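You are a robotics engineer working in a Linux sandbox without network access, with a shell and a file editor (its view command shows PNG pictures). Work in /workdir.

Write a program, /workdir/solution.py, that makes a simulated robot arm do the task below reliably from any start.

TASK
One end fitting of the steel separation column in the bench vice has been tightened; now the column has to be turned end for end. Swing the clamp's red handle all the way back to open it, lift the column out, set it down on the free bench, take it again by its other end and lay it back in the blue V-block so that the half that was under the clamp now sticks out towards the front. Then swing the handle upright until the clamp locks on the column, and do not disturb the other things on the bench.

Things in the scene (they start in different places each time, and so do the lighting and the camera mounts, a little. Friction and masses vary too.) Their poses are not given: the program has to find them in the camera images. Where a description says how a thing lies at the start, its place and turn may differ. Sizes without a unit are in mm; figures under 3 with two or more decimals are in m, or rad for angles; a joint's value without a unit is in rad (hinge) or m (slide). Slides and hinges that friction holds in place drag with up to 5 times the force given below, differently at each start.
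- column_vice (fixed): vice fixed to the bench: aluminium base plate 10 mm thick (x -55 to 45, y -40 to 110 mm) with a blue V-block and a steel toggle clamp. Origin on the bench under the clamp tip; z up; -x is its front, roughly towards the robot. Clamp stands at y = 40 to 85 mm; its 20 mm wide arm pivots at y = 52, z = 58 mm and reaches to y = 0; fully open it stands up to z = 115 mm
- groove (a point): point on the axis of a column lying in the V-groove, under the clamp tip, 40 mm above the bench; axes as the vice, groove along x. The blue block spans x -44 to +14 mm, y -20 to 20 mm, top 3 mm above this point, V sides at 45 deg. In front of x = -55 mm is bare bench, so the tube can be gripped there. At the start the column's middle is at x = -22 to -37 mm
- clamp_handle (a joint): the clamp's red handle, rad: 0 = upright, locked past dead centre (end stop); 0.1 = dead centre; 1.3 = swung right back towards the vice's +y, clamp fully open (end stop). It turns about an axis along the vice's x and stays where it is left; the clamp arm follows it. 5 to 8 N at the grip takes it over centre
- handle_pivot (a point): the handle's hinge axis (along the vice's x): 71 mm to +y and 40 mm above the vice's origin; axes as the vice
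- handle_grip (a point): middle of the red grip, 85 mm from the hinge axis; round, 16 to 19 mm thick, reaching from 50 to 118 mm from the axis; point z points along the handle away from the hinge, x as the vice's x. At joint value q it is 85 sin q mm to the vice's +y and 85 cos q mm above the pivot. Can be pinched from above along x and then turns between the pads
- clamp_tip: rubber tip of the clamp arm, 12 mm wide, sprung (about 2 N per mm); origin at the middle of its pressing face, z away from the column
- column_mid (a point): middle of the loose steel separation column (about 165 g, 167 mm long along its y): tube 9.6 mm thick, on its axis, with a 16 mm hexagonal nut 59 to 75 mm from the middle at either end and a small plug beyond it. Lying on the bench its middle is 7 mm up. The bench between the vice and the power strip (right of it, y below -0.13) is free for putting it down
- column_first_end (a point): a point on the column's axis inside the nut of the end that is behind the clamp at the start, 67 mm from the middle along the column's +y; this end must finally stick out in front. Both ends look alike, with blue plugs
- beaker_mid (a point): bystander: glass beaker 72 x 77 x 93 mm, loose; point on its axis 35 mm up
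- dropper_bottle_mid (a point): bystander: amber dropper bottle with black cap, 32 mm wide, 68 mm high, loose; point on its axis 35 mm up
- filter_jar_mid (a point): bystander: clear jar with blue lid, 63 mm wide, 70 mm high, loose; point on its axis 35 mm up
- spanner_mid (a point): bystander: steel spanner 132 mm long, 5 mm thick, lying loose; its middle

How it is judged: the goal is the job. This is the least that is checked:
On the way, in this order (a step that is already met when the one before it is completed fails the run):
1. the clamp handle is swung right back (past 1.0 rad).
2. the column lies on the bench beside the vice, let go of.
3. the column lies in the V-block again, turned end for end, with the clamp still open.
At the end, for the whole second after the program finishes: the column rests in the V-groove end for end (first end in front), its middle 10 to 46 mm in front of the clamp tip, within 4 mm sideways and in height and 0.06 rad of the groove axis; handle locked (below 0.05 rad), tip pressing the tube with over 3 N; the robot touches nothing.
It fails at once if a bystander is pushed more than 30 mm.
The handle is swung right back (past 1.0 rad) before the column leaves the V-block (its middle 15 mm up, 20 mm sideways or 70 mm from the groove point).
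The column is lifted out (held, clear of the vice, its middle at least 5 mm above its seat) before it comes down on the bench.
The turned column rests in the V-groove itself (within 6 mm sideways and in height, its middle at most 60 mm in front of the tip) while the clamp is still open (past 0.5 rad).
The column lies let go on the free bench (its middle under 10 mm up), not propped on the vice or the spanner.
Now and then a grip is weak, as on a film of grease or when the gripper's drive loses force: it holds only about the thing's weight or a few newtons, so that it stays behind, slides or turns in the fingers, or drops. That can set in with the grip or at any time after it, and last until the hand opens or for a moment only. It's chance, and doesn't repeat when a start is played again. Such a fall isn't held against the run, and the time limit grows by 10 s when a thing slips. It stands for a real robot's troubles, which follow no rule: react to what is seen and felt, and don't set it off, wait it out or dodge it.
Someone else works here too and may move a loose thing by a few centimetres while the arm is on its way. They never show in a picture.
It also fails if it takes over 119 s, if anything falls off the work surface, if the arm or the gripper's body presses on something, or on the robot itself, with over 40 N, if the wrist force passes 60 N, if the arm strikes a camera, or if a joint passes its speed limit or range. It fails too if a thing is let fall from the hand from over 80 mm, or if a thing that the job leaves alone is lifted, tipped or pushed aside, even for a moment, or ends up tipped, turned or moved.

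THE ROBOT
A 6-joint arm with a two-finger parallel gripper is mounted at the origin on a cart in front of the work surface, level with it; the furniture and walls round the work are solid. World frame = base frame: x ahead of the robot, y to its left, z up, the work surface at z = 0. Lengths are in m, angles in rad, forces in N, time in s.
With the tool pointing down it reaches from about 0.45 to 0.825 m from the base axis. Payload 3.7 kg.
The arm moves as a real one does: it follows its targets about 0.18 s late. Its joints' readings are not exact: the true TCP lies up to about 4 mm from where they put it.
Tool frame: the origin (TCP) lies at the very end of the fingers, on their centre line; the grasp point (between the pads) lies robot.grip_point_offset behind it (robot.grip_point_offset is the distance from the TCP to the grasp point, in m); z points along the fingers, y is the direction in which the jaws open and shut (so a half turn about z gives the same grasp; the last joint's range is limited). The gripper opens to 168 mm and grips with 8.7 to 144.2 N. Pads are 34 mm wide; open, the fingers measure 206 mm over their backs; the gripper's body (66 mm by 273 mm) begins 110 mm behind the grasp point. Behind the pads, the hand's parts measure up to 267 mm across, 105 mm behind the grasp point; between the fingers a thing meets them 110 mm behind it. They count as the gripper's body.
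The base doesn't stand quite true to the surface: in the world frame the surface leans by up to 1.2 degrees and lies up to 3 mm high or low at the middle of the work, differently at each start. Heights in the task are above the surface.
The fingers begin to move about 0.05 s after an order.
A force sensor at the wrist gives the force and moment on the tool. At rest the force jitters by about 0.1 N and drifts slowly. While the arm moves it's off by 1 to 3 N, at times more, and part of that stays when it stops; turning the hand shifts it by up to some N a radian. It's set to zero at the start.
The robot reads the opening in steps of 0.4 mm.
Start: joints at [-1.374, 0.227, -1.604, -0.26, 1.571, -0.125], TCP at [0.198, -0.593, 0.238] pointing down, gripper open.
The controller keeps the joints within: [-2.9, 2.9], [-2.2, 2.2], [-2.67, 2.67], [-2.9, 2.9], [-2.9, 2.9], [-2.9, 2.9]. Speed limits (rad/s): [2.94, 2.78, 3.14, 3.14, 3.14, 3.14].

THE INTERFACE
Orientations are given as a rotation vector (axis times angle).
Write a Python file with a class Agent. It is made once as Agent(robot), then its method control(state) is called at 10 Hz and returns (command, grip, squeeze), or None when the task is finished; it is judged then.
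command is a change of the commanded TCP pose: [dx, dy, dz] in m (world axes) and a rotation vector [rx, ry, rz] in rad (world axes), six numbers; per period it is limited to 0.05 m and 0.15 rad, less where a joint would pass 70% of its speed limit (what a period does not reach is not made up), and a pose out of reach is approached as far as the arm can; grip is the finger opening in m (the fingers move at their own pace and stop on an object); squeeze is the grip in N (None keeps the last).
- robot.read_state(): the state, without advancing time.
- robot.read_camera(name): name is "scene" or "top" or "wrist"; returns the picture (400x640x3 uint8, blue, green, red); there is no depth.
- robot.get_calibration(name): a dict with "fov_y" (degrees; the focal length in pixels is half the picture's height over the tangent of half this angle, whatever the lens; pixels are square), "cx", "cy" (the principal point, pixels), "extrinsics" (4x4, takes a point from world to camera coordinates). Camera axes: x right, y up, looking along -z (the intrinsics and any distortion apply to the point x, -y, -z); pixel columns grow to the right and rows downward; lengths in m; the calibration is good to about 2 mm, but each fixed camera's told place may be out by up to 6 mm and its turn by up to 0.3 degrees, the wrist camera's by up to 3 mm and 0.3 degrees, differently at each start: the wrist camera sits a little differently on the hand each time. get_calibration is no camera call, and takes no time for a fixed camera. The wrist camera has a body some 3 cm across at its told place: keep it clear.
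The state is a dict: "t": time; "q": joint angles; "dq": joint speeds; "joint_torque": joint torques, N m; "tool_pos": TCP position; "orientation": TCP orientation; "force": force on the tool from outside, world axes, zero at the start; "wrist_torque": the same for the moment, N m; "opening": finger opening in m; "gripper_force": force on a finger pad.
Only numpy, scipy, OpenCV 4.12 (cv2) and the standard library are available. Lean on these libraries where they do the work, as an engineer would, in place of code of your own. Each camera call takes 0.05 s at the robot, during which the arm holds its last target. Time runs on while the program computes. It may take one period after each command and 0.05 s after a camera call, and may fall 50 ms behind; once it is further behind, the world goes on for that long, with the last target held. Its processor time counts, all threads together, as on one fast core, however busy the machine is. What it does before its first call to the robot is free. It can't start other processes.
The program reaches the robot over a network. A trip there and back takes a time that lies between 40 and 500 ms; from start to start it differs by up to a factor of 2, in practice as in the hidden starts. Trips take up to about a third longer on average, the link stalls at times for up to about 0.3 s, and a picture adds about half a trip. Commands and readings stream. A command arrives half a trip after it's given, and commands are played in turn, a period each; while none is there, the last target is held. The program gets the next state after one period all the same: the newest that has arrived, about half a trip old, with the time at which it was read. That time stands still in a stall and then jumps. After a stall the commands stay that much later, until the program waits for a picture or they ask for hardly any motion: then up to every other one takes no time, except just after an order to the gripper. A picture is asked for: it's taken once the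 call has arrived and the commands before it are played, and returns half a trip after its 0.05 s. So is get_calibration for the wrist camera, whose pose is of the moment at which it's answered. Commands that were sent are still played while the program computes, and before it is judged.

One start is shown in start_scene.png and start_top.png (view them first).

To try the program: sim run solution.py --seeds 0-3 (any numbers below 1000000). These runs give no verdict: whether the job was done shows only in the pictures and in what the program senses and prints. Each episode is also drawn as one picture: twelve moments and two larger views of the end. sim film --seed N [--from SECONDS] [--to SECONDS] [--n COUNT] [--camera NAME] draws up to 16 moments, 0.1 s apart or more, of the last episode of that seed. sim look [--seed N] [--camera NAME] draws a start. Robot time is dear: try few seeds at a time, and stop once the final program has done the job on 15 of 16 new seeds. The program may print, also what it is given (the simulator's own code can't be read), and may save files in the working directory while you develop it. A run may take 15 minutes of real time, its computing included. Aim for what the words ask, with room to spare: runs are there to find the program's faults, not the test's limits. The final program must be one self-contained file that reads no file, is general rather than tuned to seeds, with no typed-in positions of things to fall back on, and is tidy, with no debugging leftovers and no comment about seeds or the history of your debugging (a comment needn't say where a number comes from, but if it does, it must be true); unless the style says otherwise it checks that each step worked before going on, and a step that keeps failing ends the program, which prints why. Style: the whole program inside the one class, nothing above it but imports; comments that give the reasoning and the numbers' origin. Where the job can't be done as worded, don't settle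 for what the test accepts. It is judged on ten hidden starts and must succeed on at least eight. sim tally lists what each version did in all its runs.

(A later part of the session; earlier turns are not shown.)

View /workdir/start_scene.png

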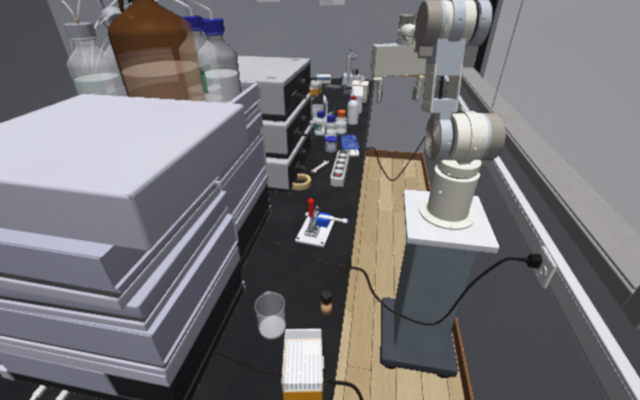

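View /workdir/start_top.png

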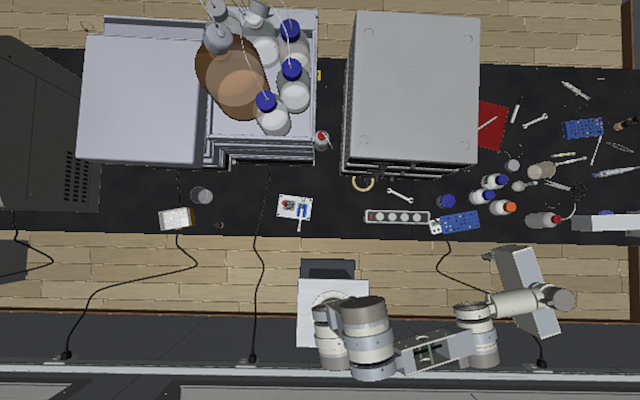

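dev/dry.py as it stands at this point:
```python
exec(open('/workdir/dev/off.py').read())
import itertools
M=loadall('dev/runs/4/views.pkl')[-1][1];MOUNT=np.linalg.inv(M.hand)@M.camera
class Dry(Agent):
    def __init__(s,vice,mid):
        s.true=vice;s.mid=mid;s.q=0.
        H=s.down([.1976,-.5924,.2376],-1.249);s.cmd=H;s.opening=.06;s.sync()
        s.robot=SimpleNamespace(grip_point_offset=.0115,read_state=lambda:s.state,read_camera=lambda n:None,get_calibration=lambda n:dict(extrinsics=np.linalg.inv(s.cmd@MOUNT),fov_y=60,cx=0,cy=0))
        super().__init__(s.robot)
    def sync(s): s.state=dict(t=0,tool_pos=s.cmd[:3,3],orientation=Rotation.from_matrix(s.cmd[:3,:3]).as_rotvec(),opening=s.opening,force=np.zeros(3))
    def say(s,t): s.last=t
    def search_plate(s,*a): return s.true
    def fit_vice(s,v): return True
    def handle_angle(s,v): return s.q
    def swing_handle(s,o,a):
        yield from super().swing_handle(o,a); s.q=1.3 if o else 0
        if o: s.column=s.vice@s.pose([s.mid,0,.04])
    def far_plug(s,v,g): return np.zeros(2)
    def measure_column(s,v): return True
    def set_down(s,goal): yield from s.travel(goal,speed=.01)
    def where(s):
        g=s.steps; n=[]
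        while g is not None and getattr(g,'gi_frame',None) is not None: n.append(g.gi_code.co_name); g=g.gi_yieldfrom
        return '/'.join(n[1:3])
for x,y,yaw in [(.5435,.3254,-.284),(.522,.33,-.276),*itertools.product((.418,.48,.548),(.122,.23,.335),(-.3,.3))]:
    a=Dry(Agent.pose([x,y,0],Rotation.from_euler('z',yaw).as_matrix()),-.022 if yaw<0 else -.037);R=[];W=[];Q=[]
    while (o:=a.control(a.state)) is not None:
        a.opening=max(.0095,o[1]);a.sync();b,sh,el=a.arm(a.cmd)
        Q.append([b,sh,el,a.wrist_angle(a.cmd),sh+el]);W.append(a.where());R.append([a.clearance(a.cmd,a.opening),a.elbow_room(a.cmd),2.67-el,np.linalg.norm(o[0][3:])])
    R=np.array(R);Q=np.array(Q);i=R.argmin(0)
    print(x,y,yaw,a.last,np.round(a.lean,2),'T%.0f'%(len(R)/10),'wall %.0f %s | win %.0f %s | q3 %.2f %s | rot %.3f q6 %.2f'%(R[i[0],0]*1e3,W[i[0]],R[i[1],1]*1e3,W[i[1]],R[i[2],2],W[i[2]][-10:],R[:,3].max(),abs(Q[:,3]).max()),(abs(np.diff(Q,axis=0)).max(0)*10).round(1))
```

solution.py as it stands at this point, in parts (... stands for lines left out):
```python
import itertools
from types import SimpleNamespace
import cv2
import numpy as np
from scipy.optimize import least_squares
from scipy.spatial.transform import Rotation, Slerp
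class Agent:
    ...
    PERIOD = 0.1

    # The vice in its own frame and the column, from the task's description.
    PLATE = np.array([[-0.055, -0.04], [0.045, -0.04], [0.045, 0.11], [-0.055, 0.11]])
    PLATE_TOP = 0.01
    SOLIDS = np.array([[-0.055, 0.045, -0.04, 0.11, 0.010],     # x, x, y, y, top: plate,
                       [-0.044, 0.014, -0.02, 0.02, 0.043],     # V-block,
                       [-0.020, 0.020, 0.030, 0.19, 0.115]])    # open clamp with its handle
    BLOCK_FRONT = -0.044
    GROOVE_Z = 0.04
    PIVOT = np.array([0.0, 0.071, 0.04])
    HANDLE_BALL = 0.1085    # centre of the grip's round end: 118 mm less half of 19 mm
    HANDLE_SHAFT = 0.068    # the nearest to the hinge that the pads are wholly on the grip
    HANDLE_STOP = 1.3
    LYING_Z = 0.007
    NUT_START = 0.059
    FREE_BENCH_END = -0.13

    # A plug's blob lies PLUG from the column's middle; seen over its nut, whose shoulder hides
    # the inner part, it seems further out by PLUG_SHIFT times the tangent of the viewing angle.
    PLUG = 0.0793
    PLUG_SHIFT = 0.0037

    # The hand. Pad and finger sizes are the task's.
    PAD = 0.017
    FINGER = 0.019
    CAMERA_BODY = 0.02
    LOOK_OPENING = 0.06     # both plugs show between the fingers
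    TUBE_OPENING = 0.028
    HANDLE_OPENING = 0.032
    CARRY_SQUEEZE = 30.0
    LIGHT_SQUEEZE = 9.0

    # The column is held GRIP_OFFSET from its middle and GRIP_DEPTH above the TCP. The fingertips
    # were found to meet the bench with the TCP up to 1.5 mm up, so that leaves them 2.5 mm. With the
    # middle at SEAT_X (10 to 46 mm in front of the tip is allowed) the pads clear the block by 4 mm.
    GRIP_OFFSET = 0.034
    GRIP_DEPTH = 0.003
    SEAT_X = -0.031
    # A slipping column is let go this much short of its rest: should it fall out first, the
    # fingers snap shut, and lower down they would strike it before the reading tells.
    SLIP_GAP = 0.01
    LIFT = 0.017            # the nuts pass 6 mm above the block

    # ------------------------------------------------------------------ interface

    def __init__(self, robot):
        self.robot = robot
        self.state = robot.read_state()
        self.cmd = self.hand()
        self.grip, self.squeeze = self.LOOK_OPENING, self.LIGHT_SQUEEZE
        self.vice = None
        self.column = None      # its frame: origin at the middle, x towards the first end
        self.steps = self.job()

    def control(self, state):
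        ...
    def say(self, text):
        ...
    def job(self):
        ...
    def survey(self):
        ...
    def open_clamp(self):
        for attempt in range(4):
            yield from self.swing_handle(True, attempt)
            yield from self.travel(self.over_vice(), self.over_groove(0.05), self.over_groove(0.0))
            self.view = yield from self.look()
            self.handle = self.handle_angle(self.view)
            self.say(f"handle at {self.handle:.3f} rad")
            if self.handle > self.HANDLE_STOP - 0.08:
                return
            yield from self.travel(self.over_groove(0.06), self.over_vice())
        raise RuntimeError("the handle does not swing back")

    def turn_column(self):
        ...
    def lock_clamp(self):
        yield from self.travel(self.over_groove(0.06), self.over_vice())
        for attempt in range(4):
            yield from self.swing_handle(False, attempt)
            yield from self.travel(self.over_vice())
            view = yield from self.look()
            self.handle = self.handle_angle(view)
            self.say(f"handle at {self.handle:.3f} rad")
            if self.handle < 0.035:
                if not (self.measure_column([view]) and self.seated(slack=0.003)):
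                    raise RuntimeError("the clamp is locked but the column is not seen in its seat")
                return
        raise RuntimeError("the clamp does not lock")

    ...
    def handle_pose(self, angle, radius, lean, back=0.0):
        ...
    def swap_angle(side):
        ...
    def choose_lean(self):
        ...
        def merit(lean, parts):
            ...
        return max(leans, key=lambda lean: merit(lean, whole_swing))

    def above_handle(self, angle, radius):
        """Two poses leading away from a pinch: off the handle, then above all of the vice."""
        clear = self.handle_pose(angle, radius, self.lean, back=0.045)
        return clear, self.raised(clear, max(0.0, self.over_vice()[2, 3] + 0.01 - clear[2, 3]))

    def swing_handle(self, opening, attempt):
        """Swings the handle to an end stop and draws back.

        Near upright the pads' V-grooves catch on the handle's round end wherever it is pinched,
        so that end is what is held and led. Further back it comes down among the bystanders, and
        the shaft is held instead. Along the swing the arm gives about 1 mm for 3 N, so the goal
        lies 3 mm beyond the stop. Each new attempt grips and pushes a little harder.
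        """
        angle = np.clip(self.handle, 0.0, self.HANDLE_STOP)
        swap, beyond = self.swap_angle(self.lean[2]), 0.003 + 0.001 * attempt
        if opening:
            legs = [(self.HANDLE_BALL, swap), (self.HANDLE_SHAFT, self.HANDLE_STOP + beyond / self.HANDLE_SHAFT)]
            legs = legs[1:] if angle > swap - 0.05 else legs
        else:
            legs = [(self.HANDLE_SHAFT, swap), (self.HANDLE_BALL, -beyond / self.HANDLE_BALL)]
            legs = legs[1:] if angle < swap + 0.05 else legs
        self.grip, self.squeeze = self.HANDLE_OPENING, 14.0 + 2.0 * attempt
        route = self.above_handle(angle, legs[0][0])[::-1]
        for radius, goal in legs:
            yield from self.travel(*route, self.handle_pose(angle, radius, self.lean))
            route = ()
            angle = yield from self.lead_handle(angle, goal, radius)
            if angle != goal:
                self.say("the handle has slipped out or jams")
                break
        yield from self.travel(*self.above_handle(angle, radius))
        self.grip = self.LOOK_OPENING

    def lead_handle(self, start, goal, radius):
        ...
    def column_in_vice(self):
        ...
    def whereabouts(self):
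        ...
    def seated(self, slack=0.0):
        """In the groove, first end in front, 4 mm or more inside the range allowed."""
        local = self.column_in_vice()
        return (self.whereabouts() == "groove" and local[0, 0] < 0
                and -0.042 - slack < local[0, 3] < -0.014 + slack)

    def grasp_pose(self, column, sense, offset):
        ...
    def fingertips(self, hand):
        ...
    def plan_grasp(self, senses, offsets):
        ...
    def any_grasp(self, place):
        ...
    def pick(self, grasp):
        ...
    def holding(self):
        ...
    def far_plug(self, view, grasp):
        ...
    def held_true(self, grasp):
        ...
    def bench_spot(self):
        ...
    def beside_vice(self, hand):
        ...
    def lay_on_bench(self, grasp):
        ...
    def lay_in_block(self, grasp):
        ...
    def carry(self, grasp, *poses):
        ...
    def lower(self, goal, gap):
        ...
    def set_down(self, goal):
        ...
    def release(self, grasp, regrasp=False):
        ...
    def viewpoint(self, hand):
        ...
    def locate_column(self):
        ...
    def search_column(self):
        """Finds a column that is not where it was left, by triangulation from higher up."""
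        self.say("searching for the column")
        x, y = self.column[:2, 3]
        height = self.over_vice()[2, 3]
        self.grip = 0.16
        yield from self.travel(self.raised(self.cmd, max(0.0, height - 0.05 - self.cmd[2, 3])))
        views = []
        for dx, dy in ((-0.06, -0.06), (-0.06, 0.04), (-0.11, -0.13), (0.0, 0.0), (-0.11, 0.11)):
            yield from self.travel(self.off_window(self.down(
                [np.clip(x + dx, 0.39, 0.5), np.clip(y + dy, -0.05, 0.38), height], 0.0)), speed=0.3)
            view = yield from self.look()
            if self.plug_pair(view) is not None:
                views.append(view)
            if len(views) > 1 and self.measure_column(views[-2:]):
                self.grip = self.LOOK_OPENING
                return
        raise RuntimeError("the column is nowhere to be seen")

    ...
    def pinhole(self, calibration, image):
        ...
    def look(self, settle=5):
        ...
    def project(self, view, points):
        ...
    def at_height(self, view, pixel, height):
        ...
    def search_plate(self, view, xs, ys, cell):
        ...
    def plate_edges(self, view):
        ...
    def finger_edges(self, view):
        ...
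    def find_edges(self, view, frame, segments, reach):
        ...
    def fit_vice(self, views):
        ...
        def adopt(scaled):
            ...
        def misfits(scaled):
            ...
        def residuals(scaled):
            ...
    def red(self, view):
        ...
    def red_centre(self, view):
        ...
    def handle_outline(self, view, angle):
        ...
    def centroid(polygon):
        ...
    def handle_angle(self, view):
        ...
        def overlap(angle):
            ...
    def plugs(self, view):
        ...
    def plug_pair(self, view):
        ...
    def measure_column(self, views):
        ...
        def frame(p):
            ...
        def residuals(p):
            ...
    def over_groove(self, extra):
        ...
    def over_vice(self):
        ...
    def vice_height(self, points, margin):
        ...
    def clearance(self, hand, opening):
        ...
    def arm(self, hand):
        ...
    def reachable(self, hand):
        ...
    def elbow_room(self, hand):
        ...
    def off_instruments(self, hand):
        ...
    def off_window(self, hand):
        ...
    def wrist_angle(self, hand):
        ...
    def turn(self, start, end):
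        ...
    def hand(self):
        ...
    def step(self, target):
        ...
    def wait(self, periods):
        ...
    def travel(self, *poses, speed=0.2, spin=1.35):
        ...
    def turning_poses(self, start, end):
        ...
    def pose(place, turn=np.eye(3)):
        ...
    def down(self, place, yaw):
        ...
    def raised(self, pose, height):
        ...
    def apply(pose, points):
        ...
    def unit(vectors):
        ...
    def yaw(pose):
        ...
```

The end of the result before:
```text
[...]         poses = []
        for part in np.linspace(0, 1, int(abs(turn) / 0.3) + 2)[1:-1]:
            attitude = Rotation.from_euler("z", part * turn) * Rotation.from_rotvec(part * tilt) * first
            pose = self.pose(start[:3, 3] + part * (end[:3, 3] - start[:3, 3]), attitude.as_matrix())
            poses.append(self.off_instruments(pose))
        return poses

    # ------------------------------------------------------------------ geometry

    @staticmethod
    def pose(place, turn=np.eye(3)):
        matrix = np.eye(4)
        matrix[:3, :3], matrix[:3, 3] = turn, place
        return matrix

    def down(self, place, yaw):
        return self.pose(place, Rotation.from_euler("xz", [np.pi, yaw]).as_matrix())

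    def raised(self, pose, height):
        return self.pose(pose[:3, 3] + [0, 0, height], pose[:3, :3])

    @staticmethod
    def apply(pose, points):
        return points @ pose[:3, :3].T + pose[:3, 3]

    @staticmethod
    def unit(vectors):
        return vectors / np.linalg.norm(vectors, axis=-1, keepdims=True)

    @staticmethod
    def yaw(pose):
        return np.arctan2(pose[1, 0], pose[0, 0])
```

```bash
cd /workdir; python3 - <<'E'
exec(open('dev/ed.py').read());e=Ed()
e.r("""        self.grip = 0.16
        yield from self.travel(self.raised(self.cmd, max(0.0, height - 0.05 - self.cmd[2, 3])))
""","""        yield from self.travel(self.raised(self.cmd, max(0.0, height - 0.05 - self.cmd[2, 3])))
        self.grip = 0.16        # out of the picture's way, now that they are above the clamp
""")
e.r("""        self.vice = None
        self.column = None      # its frame: origin at the middle, x towards the first end
""","""        self.told_mount = self.told_focal = None            # the wrist camera as told ...
        self.mount = self.focal = self.centre = None        # ... and as calibrated
        self.vice = None        # its frame
        self.column = None      # its frame: origin at the middle, x towards the first end
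        self.handle = None      # its angle when last seen
        self.lean = None        # how the hand leans when on the handle
        self.view = None        # the latest picture of the column lying free
""")
e.r("# open clamp with its handle","# open clamp and handle, generously")
e.r("""    # the inner part, it seems further out by PLUG_SHIFT times the tangent of the viewing angle.
""","""    # the inner part, it seems further out by PLUG_SHIFT (half the nut's radius) times the tangent
    # of the viewing angle. PLUG is set so that a column in the groove is measured 40 mm up.
""")
e.between("    # The column is held GRIP_OFFSET","    GRIP_OFFSET = 0.034","""    # The column is held GRIP_OFFSET from its middle and GRIP_DEPTH above the TCP. The fingertips
    # were found to meet the bench with the TCP as much as 1.5 mm up, so that leaves them 2.5 mm.
    # With the middle at SEAT_X (10 to 46 mm in front of the tip is allowed) the pads clear the
    # block by 4 mm.
""")
e.r("""    LIFT = 0.017            # the nuts pass 6 mm above the block
""","")
e.r("    SEAT_X = -0.031\n","    SEAT_X = -0.031\n    LIFT = 0.017            # the nuts pass 6 mm above the block\n\n")
e.r("""    LOOK_OPENING = 0.06     # both plugs show between the fingers
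    TUBE_OPENING = 0.028
    HANDLE_OPENING = 0.032
    CARRY_SQUEEZE = 30.0
    LIGHT_SQUEEZE = 9.0
""","""    LOOK_OPENING = 0.06     # both plugs show between the fingers
    TUBE_OPENING = 0.028    # 6 mm to spare on either side of a nut ...
    HANDLE_OPENING = 0.032  # ... and of the handle
    CARRY_SQUEEZE = 30.0
    LIGHT_SQUEEZE = 9.0     # about the gripper's least, and still holds the column level
""")
e.r("def swing_handle(self, opening, attempt)","def swing_handle(self, unlock, attempt)");e.r("        if opening:\n","        if unlock:\n")
e.r("self.swing_handle(True, attempt)","self.swing_handle(unlock=True, attempt=attempt)");e.r("self.swing_handle(False, attempt)","self.swing_handle(unlock=False, attempt=attempt)")
e.r('''"""In the groove, first end in front, 4 mm or more inside the range allowed."""''','''"""In the groove, first end in front, 4 mm (less `slack`) inside the range allowed."""''')
e.save()
E
sed -i 's/def swing_handle(s,o,a):/def swing_handle(s,unlock,attempt):\n        o,a=unlock,attempt/' dev/dry.py; python3 dev/dry.py | cut -c1-60 | head -4; sed -n 305,560p solution.py; sim run solution.py --seeds 200-207 | grep -v drawn
```

```text
0.5435 0.3254 -0.284 done [0.5 0.5 0.2] T60 wall 5 open_clam
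0.522 0.33 -0.276 done [0.35 0.35 0.4 ] T61 wall 15 open_cla
0.418 0.122 -0.3 done [0. 0. 0.] T59 wall 21 turn_column/lay
0.418 0.122 0.3 done [0. 0. 0.] T60 wall 26 turn_column/lay_

    def fingertips(self, hand):
        """Points of the vice's frame that cover the area swept by the closing fingers' tips."""
        width = self.TUBE_OPENING / 2 + self.FINGER
        return self.apply(np.linalg.inv(self.vice) @ hand, np.array(list(itertools.product(
            np.linspace(-self.PAD, self.PAD, 5), np.linspace(-width, width, 9), [0.0]))))

    def plan_grasp(self, senses, offsets):
        """The first of these grasps that the wrist can turn to and the fingers have room for."""
        # A column on the bench shows the bench's height there. It agrees with the vice's plane
        # to about 1 mm; anything lower is not trusted, as the fingertips would strike.
        bench = 0.0
        if self.whereabouts() == "bench":
            bench = max(self.column_in_vice()[2, 3] - self.LYING_Z, -0.001)
        for offset, sense in itertools.product(offsets, senses):
            hand = self.grasp_pose(self.column, sense, offset)
            tips = self.fingertips(hand)
            floor = self.vice_height(tips, 0.0005)
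            rise = max(0.0, (np.where(floor > 0, floor, bench) + 0.003 - tips[:, 2]).max())
            if (rise < 0.0025 and abs(self.wrist_angle(hand)) < 2.8
                    and self.clearance(hand, self.TUBE_OPENING) > 0.012):
                hand = self.raised(hand, rise)
                return SimpleNamespace(hand=hand, sense=sense, hold=np.linalg.inv(hand) @ self.column,
                                       by_nut=offset > self.NUT_START, plug=None)
        return None

    def any_grasp(self, place):
        """A grasp for taking the column to the free bench."""
        offsets = [self.GRIP_OFFSET, 0.02, 0.04, 0.0, self.NUT_START + 0.008]
        local = self.column_in_vice()
        senses = (1, -1) if local[0, 0] > 0 else (-1, 1)
        if place == "groove":
            # The pads must fit between block and nut: 4 mm off the block or else midway.
            least = local[0, 3] - self.BLOCK_FRONT + self.PAD
            most = self.NUT_START - self.PAD
            snug = max(self.GRIP_OFFSET, min(least + 0.004, (least + most) / 2))
            offsets = [max(snug, least + 0.001), offsets[-1]] if least < most + 0.002 else offsets[-1:]
            senses = senses[:1]
        grasp = self.plan_grasp(senses, offsets)
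        if grasp is None:
            raise RuntimeError("the column lies where the fingers cannot get at it")
        return grasp

    def pick(self, grasp):
        """Grips and lifts the column. If it does not come along, lets go and returns False."""
        self.grip, self.squeeze = self.TUBE_OPENING, self.CARRY_SQUEEZE
        above = self.raised(grasp.hand, 0.025)
        if np.linalg.norm((above - self.cmd)[:2, 3]) > 0.012 or abs(self.turn(self.cmd, above)) > 0.15:
            yield from self.travel(self.raised(above, max(0.0, self.cmd[2, 3] - above[2, 3])), above)
        yield from self.travel(self.raised(grasp.hand, 0.018), grasp.hand, speed=0.04)
        yield from self.wait(2)
        self.grip = 0.0
        grasp.plug = self.far_plug((yield from self.look()), grasp)
        if self.holding() and (grasp.by_nut or grasp.plug is not None):
            yield from self.travel(self.raised(grasp.hand, self.LIFT), speed=0.08)
            # Held by a nut its far plug is out of the picture, but it only goes to the bench.
            if grasp.by_nut or (yield from self.held_true(grasp)):
                return True
            yield from self.lower(grasp.hand, self.SLIP_GAP)
        self.say("the column did not come along")
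        yield from self.release(grasp)
        return False

    def holding(self):
        """Tube (9.6 mm) or nut (14 to 16 mm) between the pads."""
        return 0.006 < self.state["opening"] < 0.021

    def far_plug(self, view, grasp):
        """The pixel of the plug at the held column's long end, if it is about where it belongs."""
        expected = self.project(view, self.apply(view.hand @ grasp.hold,
                                                 np.array([grasp.sense * self.PLUG, 0, 0])))
        plug = min(self.plugs(view), key=lambda p: np.linalg.norm(p - expected), default=None)
        return plug if plug is not None and np.linalg.norm(plug - expected) < 15 else None

    def held_true(self, grasp):
        """Whether the column sits in the hand as it did when gripped. The plug shifts 1.6 px
        for each mm it slides, and 1.5 px sideways for 0.08 rad of droop."""
        view = yield from self.look(settle=2)
        plug = self.far_plug(view, grasp)
        if plug is None or not self.holding():
            return False
        sideways, lengthways = np.abs(plug - grasp.plug)
        return sideways < 1.5 and lengthways < 4.0

    def bench_spot(self):
        """Where the column is to lie: midway between vice and power strip, as near the robot
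        as the elbow allows. Lying diagonally it can be gripped either way round within the
        wrist's range, and the gripper's body points into the gap between the instruments."""
        corners = self.apply(self.vice, np.column_stack([self.PLATE, np.zeros(4)]))
        y = np.clip((corners[:, 1].min() + self.FREE_BENCH_END) / 2, -0.015, 0.05)
        spot = self.vice @ self.pose([0, 0, self.LYING_Z], Rotation.from_euler(
            "z", -0.8 - self.yaw(self.vice)).as_matrix())
        normal = self.vice[:3, 2]
        shift = np.array([0.455, y]) - spot[:2, 3]
        spot[:3, 3] += [*shift, -normal[:2] @ shift / normal[2]]
        return spot

    def beside_vice(self, hand):
        """This hand pose moved level to where the column is clear of the vice's right side."""
        y = self.apply(np.linalg.inv(self.vice), hand[:3, 3])[1]
        moved = hand.copy()
        moved[:3, 3] -= self.vice[:3, 1] * max(0.0, y + 0.095)
        moved[0, 3] = max(moved[0, 3], np.sqrt(max(0.0, 0.43 ** 2 - moved[1, 3] ** 2)))
        return self.off_instruments(moved)

    def lay_on_bench(self, grasp):
        goal = self.bench_spot() @ np.linalg.inv(grasp.hold)
        # If the hand had to tilt to reach the column, a fingertip's corner hangs lower.
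        goal = self.raised(goal, self.LYING_Z - self.GRIP_DEPTH - self.fingertips(goal)[:, 2].min())
        hover = self.raised(goal, self.LIFT)
        route = []
        if self.whereabouts() == "astray":      # clear the block wherever it is
            route.append(self.raised(self.cmd, max(0.0, self.over_groove(0.0)[2, 3] - self.cmd[2, 3])))
        route.append(self.beside_vice(route[-1] if route else self.cmd))
        if abs(self.turn(route[-1], hover)) > 1.3:      # make wide turns far from the vice
            route.append(self.pose(hover[:3, 3], route[-1][:3, :3]))
        if (yield from self.carry(grasp, *route, hover)):
            if grasp.by_nut:
                yield from self.lower(goal, 0.003)
            elif (yield from self.held_true(grasp)):
                yield from self.set_down(goal)
            else:
                self.say("the column has shifted in the fingers")
                yield from self.lower(goal, self.SLIP_GAP)
        yield from self.release(grasp, regrasp=self.holding())

    def lay_in_block(self, grasp):
        seat = self.vice @ self.pose([self.SEAT_X, 0, self.GROOVE_Z], np.diag([-1.0, -1.0, 1.0]))
        goal = self.reachable(seat @ np.linalg.inv(grasp.hold))
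        # If the hand has to tilt to reach the block, the column's long end hangs lower.
        far_end = self.apply(goal @ grasp.hold, np.array([-self.PLUG, 0, 0]))
        hover = self.raised(goal, self.LIFT + max(0.0, seat[2, 3] - far_end[2]))
        beside = self.beside_vice(hover)
        route = []
        if abs(self.turn(self.cmd, hover)) > 0.5:
            # The long end sweeps 120 mm, so turn away from the vice and the instruments.
            point = [0.435, np.clip(self.cmd[1, 3], -0.035, self.vice[1, 3] - 0.165), self.cmd[2, 3]]
            route = [self.pose(point, self.cmd[:3, :3]), self.pose(point, beside[:3, :3])]
        if (yield from self.carry(grasp, *route, beside)):
            if not (yield from self.held_true(grasp)):
                self.say("the column has shifted in the fingers")
                height = self.apply(np.linalg.inv(self.vice), beside[:3, 3])[2]
                yield from self.lower(self.raised(beside, self.LYING_Z - self.GRIP_DEPTH - height), self.SLIP_GAP)
            elif (yield from self.carry(grasp, hover)):
                yield from self.wait(3)     # for news of a drop, before the fingers go down on it
                yield from self.set_down(goal)
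        yield from self.release(grasp)

    def carry(self, grasp, *poses):
        """Travels with the column, keeping track of it; stops if it leaves the fingers."""
        for command in self.travel(*poses):
            if not self.holding():
                self.say("the column has dropped")
                yield command
                return False
            self.column = self.hand() @ grasp.hold
            yield command
        return True

    def lower(self, goal, gap):
        """Lowers the hand to `gap` above the goal, as long as it holds the column. It holds it
        lightly, so that a drooping end that lands first just pivots the column level."""
        self.squeeze = self.LIGHT_SQUEEZE
        if self.holding():
            for command in self.travel(self.raised(goal, gap), speed=0.03):
                yield command
                if not self.holding():
                    return

    def set_down(self, goal):
        """Puts the column down where the hand is at `goal`. The last millimetres are felt for,
        at 1.5 mm/s, so that a late reading costs under 1.5 mm of sliding in the pads."""
        yield from self.lower(goal, 0.004)
        forces = []
        for height in np.arange(0.004, -0.002, -0.00015):
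            if not self.holding():
                return
            # The sensor's offset drifts, so a touch is a rise above the last two seconds' level.
            forces.append(self.state["force"][2])
            if len(forces) > 5 and np.mean(forces[-2:]) - np.median(forces[-22:-2]) > 1.5:
                yield self.step(self.raised(goal, min(height + 0.0015, self.state["tool_pos"][2] - goal[2, 3])))
                return
            yield self.step(self.raised(goal, height))

    def release(self, grasp, regrasp=False):
        """Lets go, rises, and takes a picture; with `regrasp`, from above the other half."""
        if self.holding():
            self.column = self.cmd @ grasp.hold
        self.grip = max(self.state["opening"], 0.01) + 0.009
        yield from self.wait(3)
        yield from self.travel(self.viewpoint(self.cmd))
        self.grip = self.LOOK_OPENING
        if regrasp and self.whereabouts() == "bench":
            yield from self.travel(self.viewpoint(self.grasp_pose(self.column, -1, self.GRIP_OFFSET)))
        self.view = yield from self.look()

    def viewpoint(self, hand):
        """30 mm above this pose; by the vice, also high enough to open the fingers over the block."""
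        local = self.apply(np.linalg.inv(self.vice), hand[None, :3, 3])
        by_vice = self.vice_height(local, 0.035)[0] > 0
        return self.raised(hand, max(0.03, by_vice * (0.065 - local[0, 2])))

    def locate_column(self):
        """Measures the column from the last picture and, as needed, from more."""
        if not (self.measure_column([self.view]) and self.whereabouts() != "astray"):
            yield from self.search_column()
        if self.whereabouts() != "bench":
            return
        # The fingertips go very near the bench, so the measure that counts is the one made
        # from just above the grip. It also shows if the column has been moved meanwhile.
        for _ in range(4):
            grasp = self.plan_grasp((-1,), (self.GRIP_OFFSET,)) or self.any_grasp("bench")
            above = self.viewpoint(self.grasp_pose(self.column, grasp.sense, self.GRIP_OFFSET))
            if (np.linalg.norm(above[:3, 3] - self.cmd[:3, 3]) < 0.012
                    and abs(self.turn(self.cmd, above)) < 0.15):
                return
            height = max(self.cmd[2, 3], above[2, 3])
            yield from self.travel(self.raised(self.cmd, height - self.cmd[2, 3]),
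                                   self.raised(above, (height - above[2, 3]) / 2), above)
            self.view = yield from self.look()
            if not self.measure_column([self.view]):
                yield from self.search_column()
            if self.whereabouts() != "bench":
                return
        raise RuntimeError("the column does not keep still on the bench")

    def search_column(self):
        """Finds a column that is not where it was left, by triangulation from higher up."""
        self.say("searching for the column")
        x, y = self.column[:2, 3]
        height = self.over_vice()[2, 3]
        yield from self.travel(self.raised(self.cmd, max(0.0, height - 0.05 - self.cmd[2, 3])))
        self.grip = 0.16        # out of the picture's way, now that they are above the clamp
        views = []
        for dx, dy in ((-0.06, -0.06), (-0.06, 0.04), (-0.11, -0.13), (0.0, 0.0), (-0.11, 0.11)):
            yield from self.travel(self.off_window(self.down(
                [np.clip(x + dx, 0.39, 0.5), np.clip(y + dy, -0.05, 0.38), height], 0.0)), speed=0.3)
            view = yield from self.look()
            if self.plug_pair(view) is not None:
                views.append(view)
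            if len(views) > 1 and self.measure_column(views[-2:]):
                self.grip = self.LOOK_OPENING
                return
        raise RuntimeError("the column is nowhere to be seen")

    # ------------------------------------------------------------------ vision

    def pinhole(self, calibration, image):
        return SimpleNamespace(image=image, camera=np.linalg.inv(calibration["extrinsics"]),
                               focal=200 / np.tan(np.radians(calibration["fov_y"]) / 2),
                               centre=np.array([calibration["cx"], calibration["cy"]]))

    def look(self, settle=5):
        """A wrist picture, taken once the arm has come to rest."""
        yield from self.wait(settle)
        image = self.robot.read_camera("wrist")
seed 200: ran (70.42 s, 0.23 s of it while the program computed)
  peaks (forces smoothed over 0.04 s; joint_speed as a share of its limit): {'wrist_N': 22.7, 'joint_speed': 0.44}
  printed:
     10.2 s  vice at [ 0.4276  0.2871 -0.0038], yaw -0.188
     23.9 s  handle at 1.314 rad
     23.9 s  column: groove, middle [-0.0285 -0.0001  0.0391] in the vice's frame
     38.7 s  column: bench, middle [ 0.0715 -0.2279  0.0076] in the vice's frame
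     54.8 s  column: groove, middle [-0.031   0.0003  0.0398] in the vice's frame
     69.0 s  handle at 0.000 rad
     69.0 s  done
seed 201: ran (52.73 s, 0.23 s of it while the program computed)
  peaks (forces smoothed over 0.04 s; joint_speed as a share of its limit): {'wrist_N': 21.93, 'joint_speed': 0.41}
  printed:
      9.2 s  vice at [ 0.5052  0.1597 -0.0045], yaw 0.056
     22.9 s  handle at 0.754 rad
     27.4 s  the handle has slipped out or jams
     31.8 s  handle at 0.794 rad
     36.4 s  the handle has slipped out or jams
     40.9 s  handle at 0.754 rad
     45.4 s  the handle has slipped out or jams
     49.8 s  handle at 0.793 rad
     51.2 s  giving up: the handle does not swing back
seed 202: ran (71.1 s, 0.21 s of it while the program computed)
  peaks (forces smoothed over 0.04 s; joint_speed as a share of its limit): {'wrist_N': 24.94, 'joint_speed': 0.43}
  printed:
     10.1 s  vice at [ 0.4552  0.1933 -0.0049], yaw 0.114
     23.8 s  handle at 1.302 rad
     23.8 s  column: groove, middle [-0.0329  0.0003  0.0398] in the vice's frame
     39.9 s  column: bench, middle [-0.0207 -0.184   0.0074] in the vice's frame
     55.5 s  column: groove, middle [-0.0307  0.0005  0.0407] in the vice's frame
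     69.7 s  handle at -0.002 rad
     69.7 s  done
seed 203: ran (70.98 s, 0.23 s of it while the program computed)
  peaks (forces smoothed over 0.04 s; joint_speed as a share of its limit): {'wrist_N': 20.39, 'joint_speed': 0.44}
  printed:
      9.9 s  vice at [ 0.5425  0.191  -0.002 ], yaw -0.162
     23.3 s  handle at 1.315 rad
     23.3 s  column: groove, middle [-0.0325 -0.      0.0396] in the vice's frame
     39.3 s  column: bench, middle [-0.0565 -0.1958  0.0068] in the vice's frame
     55.6 s  column: groove, middle [-0.0313  0.0002  0.0403] in the vice's frame
     69.6 s  handle at -0.001 rad
     69.6 s  done
seed 204: ran (72.68 s, 0.2 s of it while the program computed)
  peaks (forces smoothed over 0.04 s; joint_speed as a share of its limit): {'wrist_N': 25.79, 'joint_speed': 0.44}
  printed:
     10.3 s  vice at [4.766e-01 2.889e-01 4.000e-04], yaw -0.162
     24.2 s  handle at 1.306 rad
     24.2 s  column: groove, middle [-0.037   0.0001  0.0396] in the vice's frame
     40.6 s  column: bench, middle [ 0.0177 -0.2398  0.0066] in the vice's frame
     57.0 s  column: groove, middle [-0.031   0.0003  0.0402] in the vice's frame
     71.2 s  handle at 0.000 rad
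     71.2 s  done
seed 205: ran (80.08 s, 0.21 s of it while the program computed)
  peaks (forces smoothed over 0.04 s; joint_speed as a share of its limit): {'wrist_N': 26.86, 'joint_speed': 0.44}
  printed:
     10.1 s  vice at [ 0.4394  0.1523 -0.0036], yaw -0.184
     23.9 s  handle at 1.319 rad
     23.9 s  column: groove, middle [-0.0311 -0.0003  0.0388] in the vice's frame
     39.8 s  column: bench, middle [ 0.0473 -0.1602  0.0077] in the vice's frame
     44.1 s  the column has dropped
     48.1 s  column: bench, middle [ 0.0487 -0.161   0.0077] in the vice's frame
     64.4 s  column: groove, middle [-0.0314 -0.      0.0392] in the vice's frame
     78.6 s  handle at -0.001 rad
     78.6 s  done
seed 206: ran (69.25 s, 0.22 s of it while the program computed)
  peaks (forces smoothed over 0.04 s; joint_speed as a share of its limit): {'wrist_N': 21.39, 'joint_speed': 0.43}
  printed:
      9.5 s  vice at [ 0.518   0.1962 -0.005 ], yaw -0.107
     22.8 s  handle at 1.314 rad
     22.8 s  column: groove, middle [-0.0239  0.0002  0.0392] in the vice's frame
     38.4 s  column: bench, middle [-0.0422 -0.1913  0.0064] in the vice's frame
     54.0 s  column: groove, middle [-0.0308  0.0003  0.0399] in the vice's frame
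     67.9 s  handle at 0.001 rad
     67.9 s  done
seed 207: ran (67.65 s, 0.23 s of it while the program computed)
  peaks (forces smoothed over 0.04 s; joint_speed as a share of its limit): {'wrist_N': 24.87, 'joint_speed': 0.44}
  printed:
     10.2 s  vice at [ 4.121e-01  2.268e-01 -2.000e-04], yaw 0.046
     24.0 s  handle at 1.302 rad
     24.0 s  column: groove, middle [-0.0252  0.0001  0.0399] in the vice's frame
     37.6 s  column: bench, middle [ 0.0337 -0.2019  0.0078] in the vice's frame
     51.9 s  column: groove, middle [-0.0311  0.0004  0.0406] in the vice's frame
     66.2 s  handle at 0.000 rad
     66.2 s  done
8 run
```

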